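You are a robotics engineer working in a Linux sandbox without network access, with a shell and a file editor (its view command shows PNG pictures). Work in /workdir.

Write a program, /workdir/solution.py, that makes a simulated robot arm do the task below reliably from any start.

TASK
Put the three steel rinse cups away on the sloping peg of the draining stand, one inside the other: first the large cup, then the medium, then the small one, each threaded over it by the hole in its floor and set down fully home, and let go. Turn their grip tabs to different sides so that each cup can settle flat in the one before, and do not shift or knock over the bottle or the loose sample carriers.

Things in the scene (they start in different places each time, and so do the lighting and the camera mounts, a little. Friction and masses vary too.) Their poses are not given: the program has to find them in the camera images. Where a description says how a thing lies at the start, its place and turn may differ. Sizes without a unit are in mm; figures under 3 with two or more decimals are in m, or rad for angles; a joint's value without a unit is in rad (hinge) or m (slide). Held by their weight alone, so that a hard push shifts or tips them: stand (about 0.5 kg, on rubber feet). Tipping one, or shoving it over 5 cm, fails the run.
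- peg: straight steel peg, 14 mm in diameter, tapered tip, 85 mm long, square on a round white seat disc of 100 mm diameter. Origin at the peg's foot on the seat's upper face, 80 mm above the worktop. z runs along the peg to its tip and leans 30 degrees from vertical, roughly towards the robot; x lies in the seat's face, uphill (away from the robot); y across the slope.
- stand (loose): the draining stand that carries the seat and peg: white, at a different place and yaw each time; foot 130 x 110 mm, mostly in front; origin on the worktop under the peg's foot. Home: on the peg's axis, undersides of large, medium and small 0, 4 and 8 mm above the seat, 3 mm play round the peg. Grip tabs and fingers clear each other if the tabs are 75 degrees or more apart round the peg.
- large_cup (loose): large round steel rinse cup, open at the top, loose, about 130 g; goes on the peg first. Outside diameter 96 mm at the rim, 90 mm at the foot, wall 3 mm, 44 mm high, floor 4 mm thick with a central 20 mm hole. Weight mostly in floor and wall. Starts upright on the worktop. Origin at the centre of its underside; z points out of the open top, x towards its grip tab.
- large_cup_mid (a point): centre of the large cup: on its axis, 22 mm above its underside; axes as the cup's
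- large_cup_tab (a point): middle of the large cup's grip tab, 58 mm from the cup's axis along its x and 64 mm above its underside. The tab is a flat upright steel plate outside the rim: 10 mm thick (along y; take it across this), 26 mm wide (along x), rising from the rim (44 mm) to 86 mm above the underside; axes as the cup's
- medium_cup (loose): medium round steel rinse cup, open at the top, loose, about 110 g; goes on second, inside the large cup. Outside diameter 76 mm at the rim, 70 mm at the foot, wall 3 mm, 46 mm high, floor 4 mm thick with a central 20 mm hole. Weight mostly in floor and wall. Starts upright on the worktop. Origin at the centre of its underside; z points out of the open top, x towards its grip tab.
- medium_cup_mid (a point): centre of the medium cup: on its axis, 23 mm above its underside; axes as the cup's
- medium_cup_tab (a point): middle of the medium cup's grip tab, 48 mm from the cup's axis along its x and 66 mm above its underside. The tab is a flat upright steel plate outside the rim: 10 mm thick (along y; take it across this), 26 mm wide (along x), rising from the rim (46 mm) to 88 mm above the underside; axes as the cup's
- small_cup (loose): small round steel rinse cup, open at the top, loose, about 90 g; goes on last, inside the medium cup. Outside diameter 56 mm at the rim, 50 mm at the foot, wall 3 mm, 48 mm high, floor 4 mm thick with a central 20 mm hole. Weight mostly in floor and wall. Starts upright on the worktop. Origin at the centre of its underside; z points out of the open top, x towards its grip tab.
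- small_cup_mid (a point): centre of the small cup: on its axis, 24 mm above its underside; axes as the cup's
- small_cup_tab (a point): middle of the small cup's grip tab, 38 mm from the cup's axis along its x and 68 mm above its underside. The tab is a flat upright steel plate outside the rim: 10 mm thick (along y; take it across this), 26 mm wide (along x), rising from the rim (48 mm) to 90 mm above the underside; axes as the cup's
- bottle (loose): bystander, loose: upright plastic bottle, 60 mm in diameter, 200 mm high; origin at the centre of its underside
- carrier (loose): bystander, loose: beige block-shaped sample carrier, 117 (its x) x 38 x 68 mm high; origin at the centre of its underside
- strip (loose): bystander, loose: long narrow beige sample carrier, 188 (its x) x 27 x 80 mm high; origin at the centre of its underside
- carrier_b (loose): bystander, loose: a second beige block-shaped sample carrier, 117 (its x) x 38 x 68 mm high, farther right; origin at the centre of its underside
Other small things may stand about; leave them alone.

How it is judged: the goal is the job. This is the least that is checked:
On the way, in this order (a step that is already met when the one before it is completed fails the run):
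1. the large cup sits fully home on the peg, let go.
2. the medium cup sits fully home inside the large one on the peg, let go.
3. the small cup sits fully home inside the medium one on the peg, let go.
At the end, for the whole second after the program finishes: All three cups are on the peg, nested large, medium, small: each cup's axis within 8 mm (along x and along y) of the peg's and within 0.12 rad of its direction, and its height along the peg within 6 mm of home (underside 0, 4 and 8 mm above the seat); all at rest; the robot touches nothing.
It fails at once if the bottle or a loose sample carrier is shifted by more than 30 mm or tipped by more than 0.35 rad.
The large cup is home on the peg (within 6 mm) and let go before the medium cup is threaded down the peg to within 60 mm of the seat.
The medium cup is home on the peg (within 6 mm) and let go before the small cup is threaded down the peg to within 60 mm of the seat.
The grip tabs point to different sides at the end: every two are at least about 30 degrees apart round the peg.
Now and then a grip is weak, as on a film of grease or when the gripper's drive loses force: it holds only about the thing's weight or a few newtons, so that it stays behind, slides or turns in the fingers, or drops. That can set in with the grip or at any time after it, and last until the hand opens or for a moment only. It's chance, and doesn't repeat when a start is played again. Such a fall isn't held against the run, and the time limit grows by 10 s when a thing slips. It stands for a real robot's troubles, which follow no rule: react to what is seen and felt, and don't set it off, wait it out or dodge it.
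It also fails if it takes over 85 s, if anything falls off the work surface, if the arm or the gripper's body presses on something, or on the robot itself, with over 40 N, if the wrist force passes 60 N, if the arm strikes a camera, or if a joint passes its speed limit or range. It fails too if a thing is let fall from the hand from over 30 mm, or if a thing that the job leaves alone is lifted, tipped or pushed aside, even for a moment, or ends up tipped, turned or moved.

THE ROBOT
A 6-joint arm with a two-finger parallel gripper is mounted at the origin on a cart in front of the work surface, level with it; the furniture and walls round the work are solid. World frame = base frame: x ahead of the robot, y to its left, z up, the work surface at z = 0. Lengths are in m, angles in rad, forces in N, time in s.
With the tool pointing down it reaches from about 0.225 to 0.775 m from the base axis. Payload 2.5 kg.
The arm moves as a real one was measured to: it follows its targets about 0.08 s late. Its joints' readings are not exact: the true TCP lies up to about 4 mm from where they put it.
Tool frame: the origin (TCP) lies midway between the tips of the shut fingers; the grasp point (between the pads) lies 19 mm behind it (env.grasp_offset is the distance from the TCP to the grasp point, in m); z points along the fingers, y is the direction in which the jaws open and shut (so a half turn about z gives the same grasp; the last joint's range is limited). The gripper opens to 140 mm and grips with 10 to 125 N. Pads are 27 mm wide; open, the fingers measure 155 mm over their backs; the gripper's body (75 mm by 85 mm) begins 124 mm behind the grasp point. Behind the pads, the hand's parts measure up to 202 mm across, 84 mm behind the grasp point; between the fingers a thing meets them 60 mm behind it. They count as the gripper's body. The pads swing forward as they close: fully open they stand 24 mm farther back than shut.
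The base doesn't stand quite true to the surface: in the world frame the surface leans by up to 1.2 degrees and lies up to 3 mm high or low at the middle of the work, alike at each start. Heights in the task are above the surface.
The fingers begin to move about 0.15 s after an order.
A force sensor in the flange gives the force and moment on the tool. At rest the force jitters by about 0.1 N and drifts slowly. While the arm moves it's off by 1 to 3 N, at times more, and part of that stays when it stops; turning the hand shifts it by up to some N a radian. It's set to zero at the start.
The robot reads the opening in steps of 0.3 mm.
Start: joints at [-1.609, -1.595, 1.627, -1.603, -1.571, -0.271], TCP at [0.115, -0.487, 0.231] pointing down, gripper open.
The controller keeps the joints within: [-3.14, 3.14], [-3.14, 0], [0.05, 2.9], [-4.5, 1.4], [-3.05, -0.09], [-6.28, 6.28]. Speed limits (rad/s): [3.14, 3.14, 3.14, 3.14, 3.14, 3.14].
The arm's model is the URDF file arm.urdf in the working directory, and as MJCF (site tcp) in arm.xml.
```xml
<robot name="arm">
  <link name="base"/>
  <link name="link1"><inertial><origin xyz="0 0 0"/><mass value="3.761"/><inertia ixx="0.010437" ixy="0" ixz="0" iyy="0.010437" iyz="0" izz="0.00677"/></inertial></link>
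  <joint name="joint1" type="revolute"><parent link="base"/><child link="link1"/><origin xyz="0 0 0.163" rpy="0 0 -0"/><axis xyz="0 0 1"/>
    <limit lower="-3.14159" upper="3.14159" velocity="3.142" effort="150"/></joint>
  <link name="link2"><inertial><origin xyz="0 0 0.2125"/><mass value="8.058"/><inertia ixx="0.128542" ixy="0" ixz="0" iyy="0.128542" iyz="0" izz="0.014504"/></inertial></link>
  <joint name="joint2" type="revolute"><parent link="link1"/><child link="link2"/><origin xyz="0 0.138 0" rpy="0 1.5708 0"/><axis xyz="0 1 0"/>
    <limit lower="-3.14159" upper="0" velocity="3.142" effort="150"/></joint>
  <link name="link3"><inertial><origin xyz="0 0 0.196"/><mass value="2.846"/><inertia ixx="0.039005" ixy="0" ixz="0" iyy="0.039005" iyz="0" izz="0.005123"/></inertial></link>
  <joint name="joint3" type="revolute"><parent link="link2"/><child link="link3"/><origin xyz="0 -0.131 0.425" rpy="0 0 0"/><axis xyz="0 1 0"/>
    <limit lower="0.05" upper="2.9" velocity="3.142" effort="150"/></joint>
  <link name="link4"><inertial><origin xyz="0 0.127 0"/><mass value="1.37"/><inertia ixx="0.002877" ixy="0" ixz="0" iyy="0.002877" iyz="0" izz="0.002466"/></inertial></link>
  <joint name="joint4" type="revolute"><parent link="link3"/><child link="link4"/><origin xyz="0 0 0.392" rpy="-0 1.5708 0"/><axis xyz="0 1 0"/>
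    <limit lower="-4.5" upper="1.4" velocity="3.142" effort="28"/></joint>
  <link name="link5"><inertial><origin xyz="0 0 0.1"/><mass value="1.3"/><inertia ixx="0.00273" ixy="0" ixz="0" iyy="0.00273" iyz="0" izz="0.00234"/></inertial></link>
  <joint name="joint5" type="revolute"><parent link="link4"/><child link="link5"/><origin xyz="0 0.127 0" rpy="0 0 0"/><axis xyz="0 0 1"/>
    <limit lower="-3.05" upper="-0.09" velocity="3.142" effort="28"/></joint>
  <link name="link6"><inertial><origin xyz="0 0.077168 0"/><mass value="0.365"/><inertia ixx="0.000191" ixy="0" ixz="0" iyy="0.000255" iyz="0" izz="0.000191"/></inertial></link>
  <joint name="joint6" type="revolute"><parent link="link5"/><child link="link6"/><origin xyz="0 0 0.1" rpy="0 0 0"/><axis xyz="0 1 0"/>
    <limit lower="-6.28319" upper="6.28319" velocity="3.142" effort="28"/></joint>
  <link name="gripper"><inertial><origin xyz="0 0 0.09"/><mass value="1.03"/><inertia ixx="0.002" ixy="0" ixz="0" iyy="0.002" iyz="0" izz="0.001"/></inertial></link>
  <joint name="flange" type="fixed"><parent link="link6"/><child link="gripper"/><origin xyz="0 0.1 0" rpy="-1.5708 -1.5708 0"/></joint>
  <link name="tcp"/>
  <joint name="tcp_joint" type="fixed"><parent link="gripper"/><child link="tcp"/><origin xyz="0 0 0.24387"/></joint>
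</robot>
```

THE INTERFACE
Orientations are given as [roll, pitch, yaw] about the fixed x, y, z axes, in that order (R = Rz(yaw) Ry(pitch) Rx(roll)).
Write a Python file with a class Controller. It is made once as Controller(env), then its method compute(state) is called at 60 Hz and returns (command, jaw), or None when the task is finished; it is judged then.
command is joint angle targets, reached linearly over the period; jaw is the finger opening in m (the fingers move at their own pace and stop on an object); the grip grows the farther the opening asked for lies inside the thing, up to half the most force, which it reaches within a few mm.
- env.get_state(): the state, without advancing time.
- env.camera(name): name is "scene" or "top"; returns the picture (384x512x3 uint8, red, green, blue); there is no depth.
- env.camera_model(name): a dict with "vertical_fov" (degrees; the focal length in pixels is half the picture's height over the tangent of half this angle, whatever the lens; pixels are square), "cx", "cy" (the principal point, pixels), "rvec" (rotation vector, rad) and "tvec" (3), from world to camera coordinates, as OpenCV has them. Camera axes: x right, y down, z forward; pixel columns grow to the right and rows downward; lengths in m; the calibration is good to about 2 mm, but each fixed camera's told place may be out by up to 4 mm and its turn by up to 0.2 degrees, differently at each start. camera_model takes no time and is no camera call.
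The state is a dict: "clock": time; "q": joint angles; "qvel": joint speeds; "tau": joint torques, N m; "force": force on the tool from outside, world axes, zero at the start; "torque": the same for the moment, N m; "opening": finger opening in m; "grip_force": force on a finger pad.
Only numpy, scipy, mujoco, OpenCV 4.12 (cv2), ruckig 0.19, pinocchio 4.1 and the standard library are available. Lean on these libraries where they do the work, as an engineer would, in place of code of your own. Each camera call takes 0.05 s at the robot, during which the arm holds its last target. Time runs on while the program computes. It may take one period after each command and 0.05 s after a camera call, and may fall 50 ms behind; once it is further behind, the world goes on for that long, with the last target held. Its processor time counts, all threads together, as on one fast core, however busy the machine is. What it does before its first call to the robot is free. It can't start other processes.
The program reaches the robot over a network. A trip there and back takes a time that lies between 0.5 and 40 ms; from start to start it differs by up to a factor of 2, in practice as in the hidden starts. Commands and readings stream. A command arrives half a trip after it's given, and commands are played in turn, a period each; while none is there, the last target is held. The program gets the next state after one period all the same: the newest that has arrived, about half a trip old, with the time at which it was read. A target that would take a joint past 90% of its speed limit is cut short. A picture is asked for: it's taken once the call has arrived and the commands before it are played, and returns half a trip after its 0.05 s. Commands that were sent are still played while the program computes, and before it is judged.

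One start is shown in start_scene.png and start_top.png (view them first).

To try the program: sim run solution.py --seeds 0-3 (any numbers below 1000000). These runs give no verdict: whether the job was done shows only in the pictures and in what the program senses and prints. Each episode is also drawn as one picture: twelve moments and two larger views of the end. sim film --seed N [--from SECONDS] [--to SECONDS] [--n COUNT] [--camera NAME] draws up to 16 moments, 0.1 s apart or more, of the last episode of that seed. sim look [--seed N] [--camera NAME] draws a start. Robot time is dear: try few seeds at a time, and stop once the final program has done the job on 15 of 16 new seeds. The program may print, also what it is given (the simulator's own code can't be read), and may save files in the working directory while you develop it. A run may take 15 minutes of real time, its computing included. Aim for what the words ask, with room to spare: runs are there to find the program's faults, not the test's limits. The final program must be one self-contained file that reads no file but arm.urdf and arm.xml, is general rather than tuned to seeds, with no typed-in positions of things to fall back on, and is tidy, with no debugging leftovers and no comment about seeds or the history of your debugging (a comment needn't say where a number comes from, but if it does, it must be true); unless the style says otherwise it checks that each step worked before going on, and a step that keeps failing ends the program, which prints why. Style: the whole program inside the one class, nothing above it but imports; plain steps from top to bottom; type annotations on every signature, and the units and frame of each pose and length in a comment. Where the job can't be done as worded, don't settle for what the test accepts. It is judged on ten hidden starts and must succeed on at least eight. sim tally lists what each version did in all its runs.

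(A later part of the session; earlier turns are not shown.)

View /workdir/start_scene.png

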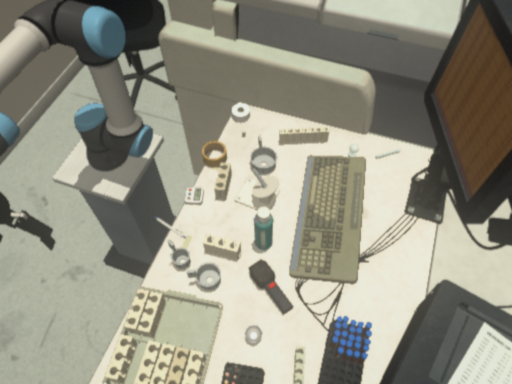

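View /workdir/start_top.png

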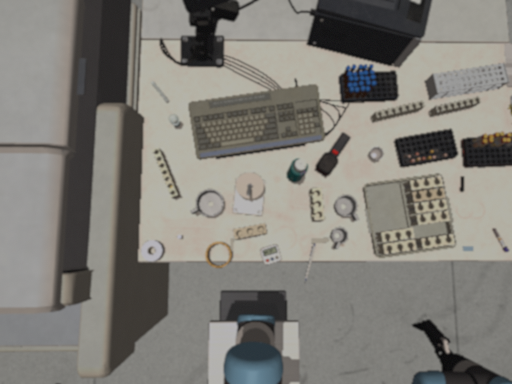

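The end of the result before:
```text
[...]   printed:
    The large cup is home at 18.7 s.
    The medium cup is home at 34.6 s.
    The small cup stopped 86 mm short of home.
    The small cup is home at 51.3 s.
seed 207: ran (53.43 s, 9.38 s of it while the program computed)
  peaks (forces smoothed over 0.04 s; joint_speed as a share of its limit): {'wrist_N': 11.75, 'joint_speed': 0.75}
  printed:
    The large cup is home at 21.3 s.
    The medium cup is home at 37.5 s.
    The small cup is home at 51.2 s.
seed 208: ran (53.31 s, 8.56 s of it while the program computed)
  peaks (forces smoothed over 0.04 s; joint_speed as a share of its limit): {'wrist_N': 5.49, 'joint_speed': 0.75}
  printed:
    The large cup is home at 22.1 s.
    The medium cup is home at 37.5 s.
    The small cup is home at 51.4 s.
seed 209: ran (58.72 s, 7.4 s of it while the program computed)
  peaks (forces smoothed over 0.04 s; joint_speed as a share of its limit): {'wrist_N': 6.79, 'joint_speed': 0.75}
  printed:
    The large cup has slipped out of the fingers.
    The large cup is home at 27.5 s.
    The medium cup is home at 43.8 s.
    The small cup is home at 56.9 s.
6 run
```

```bash
cd /workdir && sim run solution.py --seeds 210-215 | grep -v drawn; sim tally | tail -3; ls -t pics | head -14
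```

```bash
cd /workdir && sim film --seed 209 --from 10 --to 19 --n 12
```

```text
seed 210: ran (49.08 s, 6.7 s of it while the program computed)
  peaks (forces smoothed over 0.04 s; joint_speed as a share of its limit): {'wrist_N': 7.21, 'joint_speed': 0.75}
  printed:
    The large cup is home at 19.1 s.
    The medium cup is home at 33.8 s.
    The small cup is home at 46.8 s.
seed 211: ran (55.43 s, 12.36 s of it while the program computed)
  peaks (forces smoothed over 0.04 s; joint_speed as a share of its limit): {'wrist_N': 6.75, 'joint_speed': 0.75}
  printed:
    The large cup is home at 23.9 s.
    The medium cup is home at 38.6 s.
    The small cup is home at 53.3 s.
seed 212: ran (50.07 s, 5.94 s of it while the program computed)
  peaks (forces smoothed over 0.04 s; joint_speed as a share of its limit): {'wrist_N': 6.78, 'joint_speed': 0.75}
  printed:
    The large cup is home at 18.1 s.
    The medium cup is home at 33.6 s.
    The small cup is home at 47.9 s.
seed 213: ran (48.78 s, 6.34 s of it while the program computed)
  peaks (forces smoothed over 0.04 s; joint_speed as a share of its limit): {'wrist_N': 9.06, 'joint_speed': 0.75}
  printed:
    The large cup is home at 19.0 s.
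    The medium cup is home at 33.7 s.
    The small cup is home at 46.8 s.
seed 214: ran (51.16 s, 7.42 s of it while the program computed)
  peaks (forces smoothed over 0.04 s; joint_speed as a share of its limit): {'wrist_N': 8.03, 'joint_speed': 0.75}
  printed:
    The large cup is home at 21.3 s.
    The medium cup is home at 34.3 s.
    The small cup is home at 49.0 s.
seed 215: ran (53.61 s, 6.39 s of it while the program computed)
  peaks (forces smoothed over 0.04 s; joint_speed as a share of its limit): {'wrist_N': 7.1, 'joint_speed': 0.75}
  printed:
    The large cup is home at 18.8 s.
    The medium cup stopped 36 mm short of home.
    The medium cup is home at 38.1 s.
    The small cup is home at 51.8 s.
6 run
version 7, dev/run_slip.py: 2 runs, on seeds 3-4; peak wrist force 6 N, highest fall 127 mm, largest shift of a thing to be left alone 256 mm
version 8, dev/run_slip.py: 2 runs, on seeds 5-6; peak wrist force 9 N, highest fall 9 mm, largest shift of a thing to be left alone 0 mm
version 9, solution.py as it stands: 16 runs, on seeds 200-215; peak wrist force 16 N, highest fall 2 mm, largest shift of a thing to be left alone 0 mm
film_131_215.png
film_131_214.png
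film_131_213.png
film_131_212.png
film_131_211.png
film_131_210.png
film_125_209.png
film_125_208.png
film_125_207.png
film_125_206.png
film_125_205.png
film_125_204.png
film_119_203.png
film_119_202.png
```

```text
picture: /workdir/pics/part_1_209.png
```

View /workdir/pics/part_1_209.png

```bash
cd /workdir && python -c "
import cv2,glob,numpy as np
T=[]
for s in range(200,216):
    im=cv2.imread(glob.glob(f'pics/film_*_{s}.png')[0])
    c=im[675+130:675+300,600+250:600+450]
    c=cv2.resize(c,None,fx=2,fy=2,interpolation=cv2.INTER_CUBIC); cv2.putText(c,str(s),(5,20),0,0.7,(0,0,255),2); T.append(c)
cv2.imwrite('/tmp/ends.png',np.vstack([np.hstack(T[i:i+4]) for i in range(0,16,4)]))
T=[]
for s in range(200,216):
    im=cv2.imread(glob.glob(f'pics/film_*_{s}.png')[0])
    c=im[675+140:675+310,170:370]
    c=cv2.resize(c,None,fx=2,fy=2,interpolation=cv2.INTER_CUBIC); cv2.putText(c,str(s),(5,20),0,0.7,(0,0,255),2); T.append(c)
cv2.imwrite('/tmp/ends2.png',np.vstack([np.hstack(T[i:i+4]) for i in range(0,16,4)]))
"
```

View /tmp/ends.png

View /tmp/ends2.png

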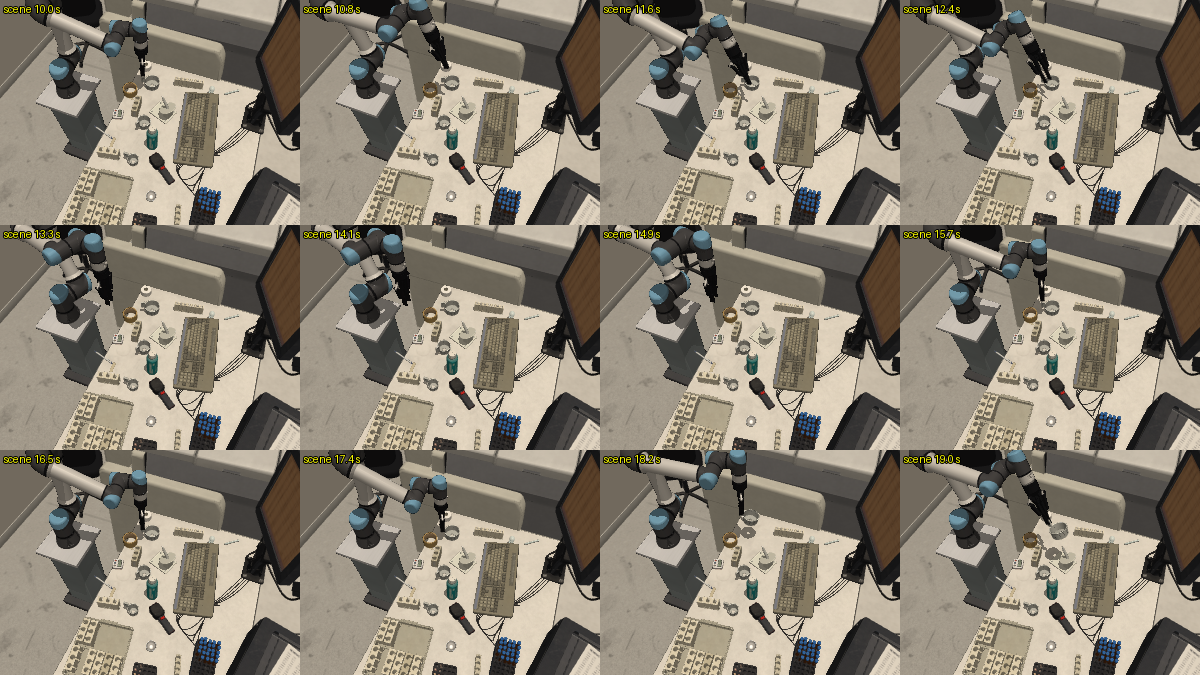

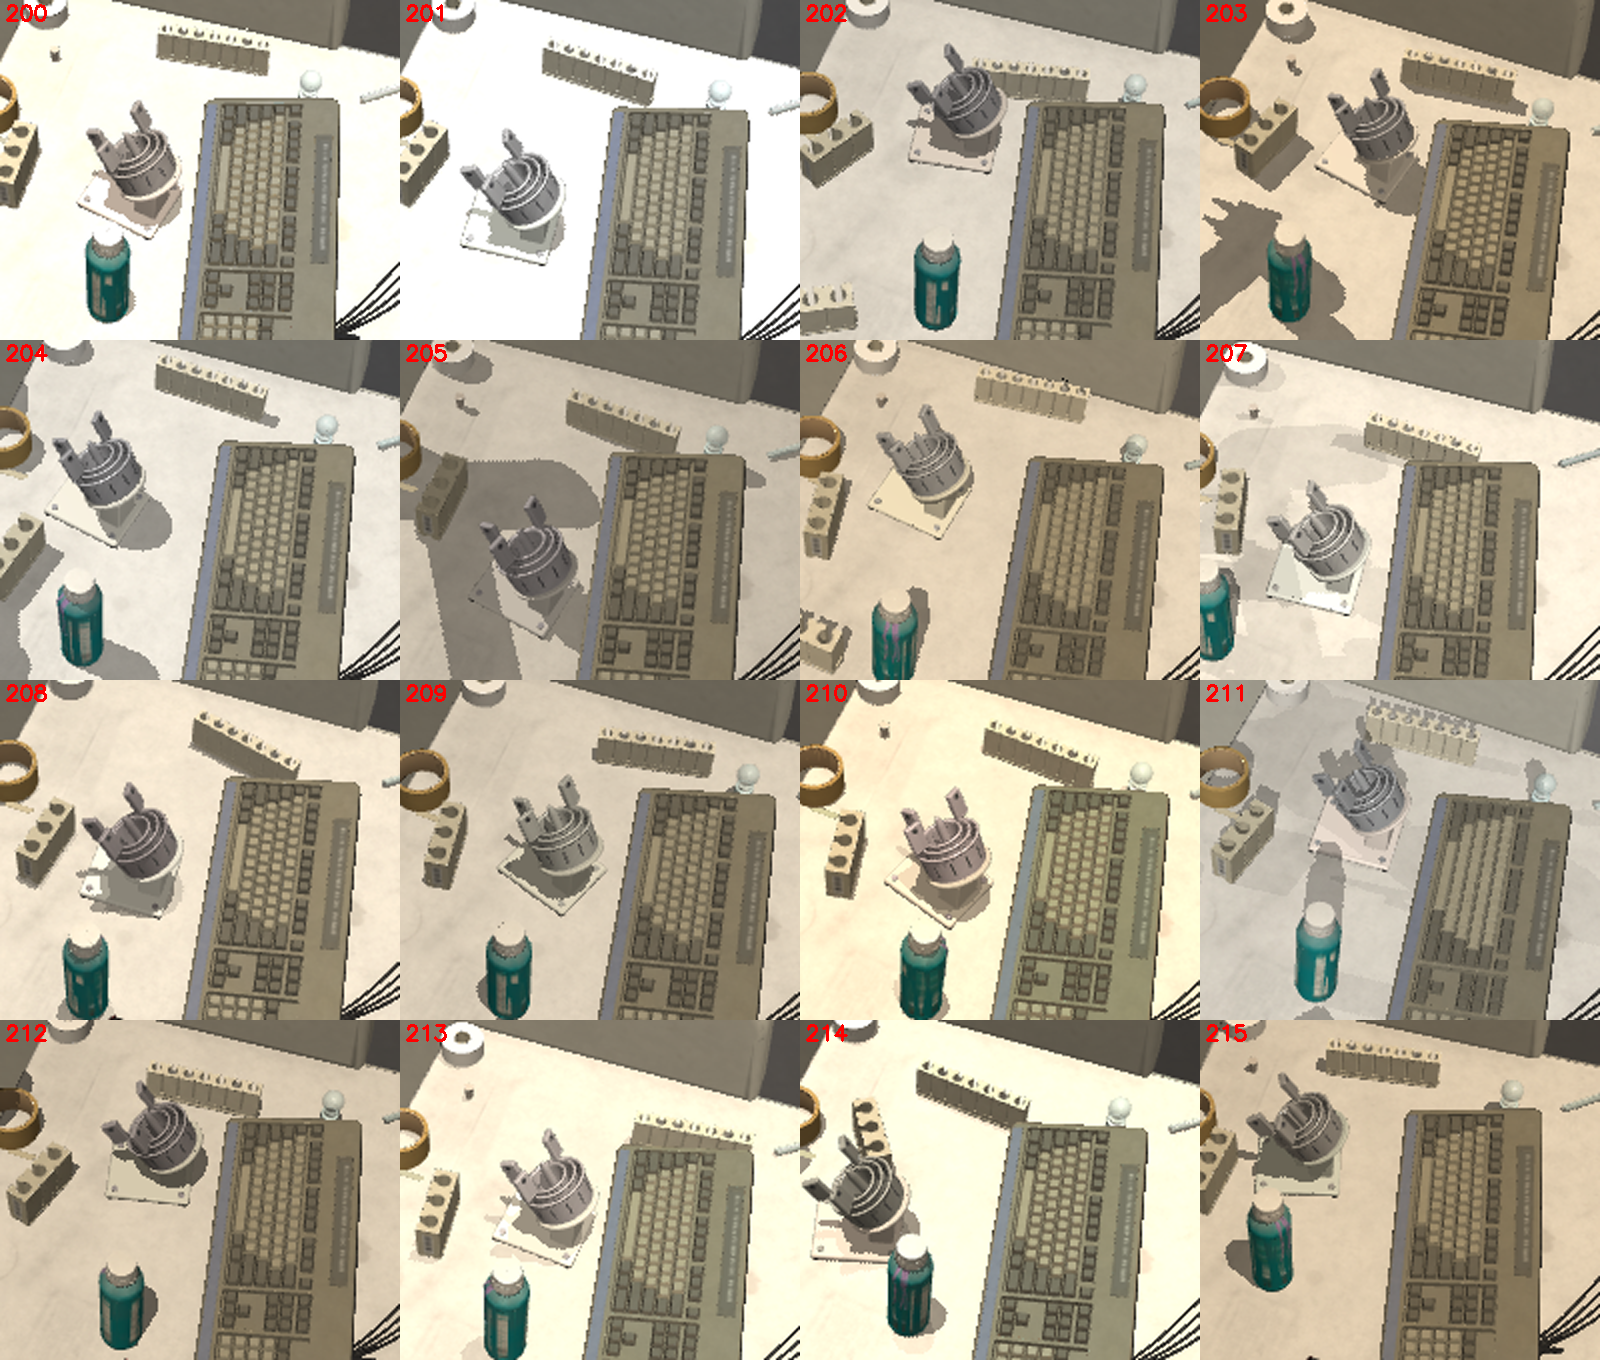

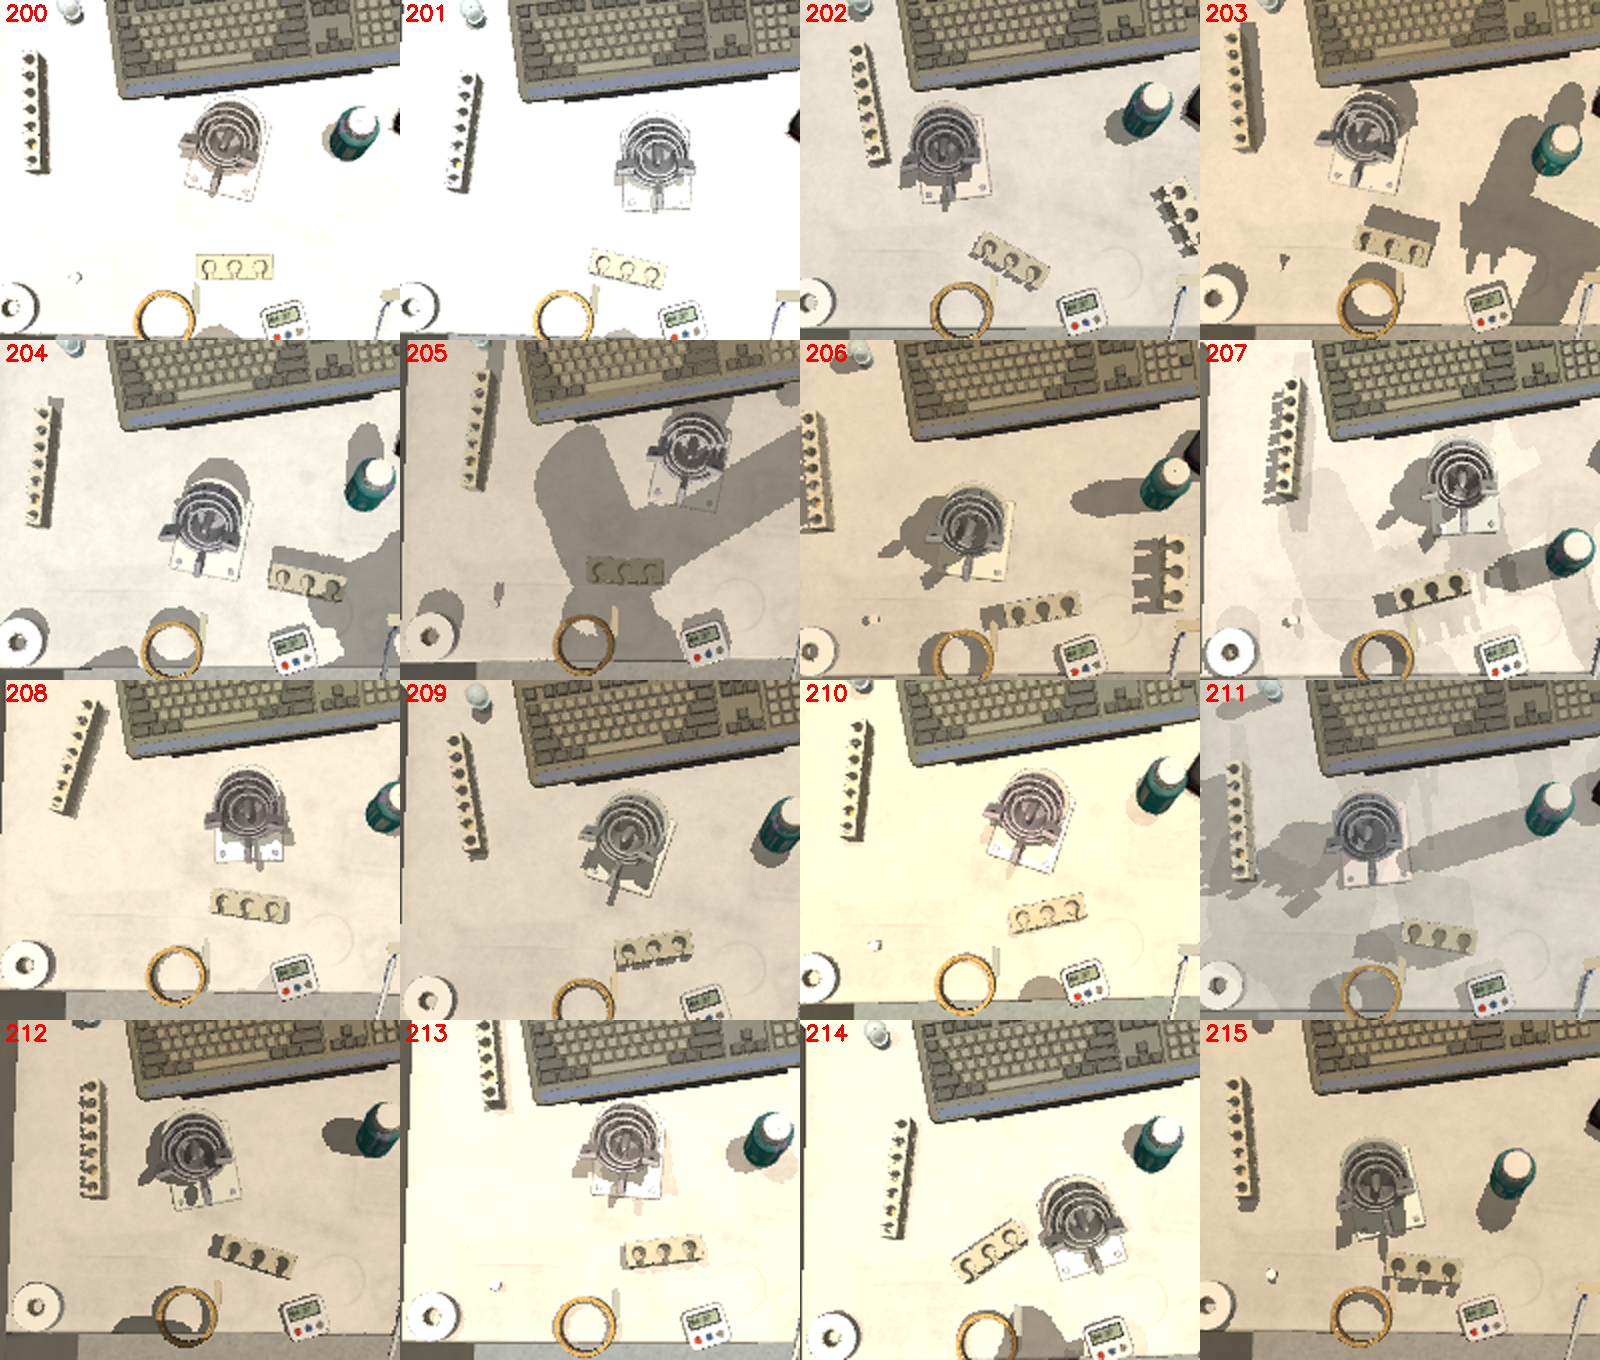

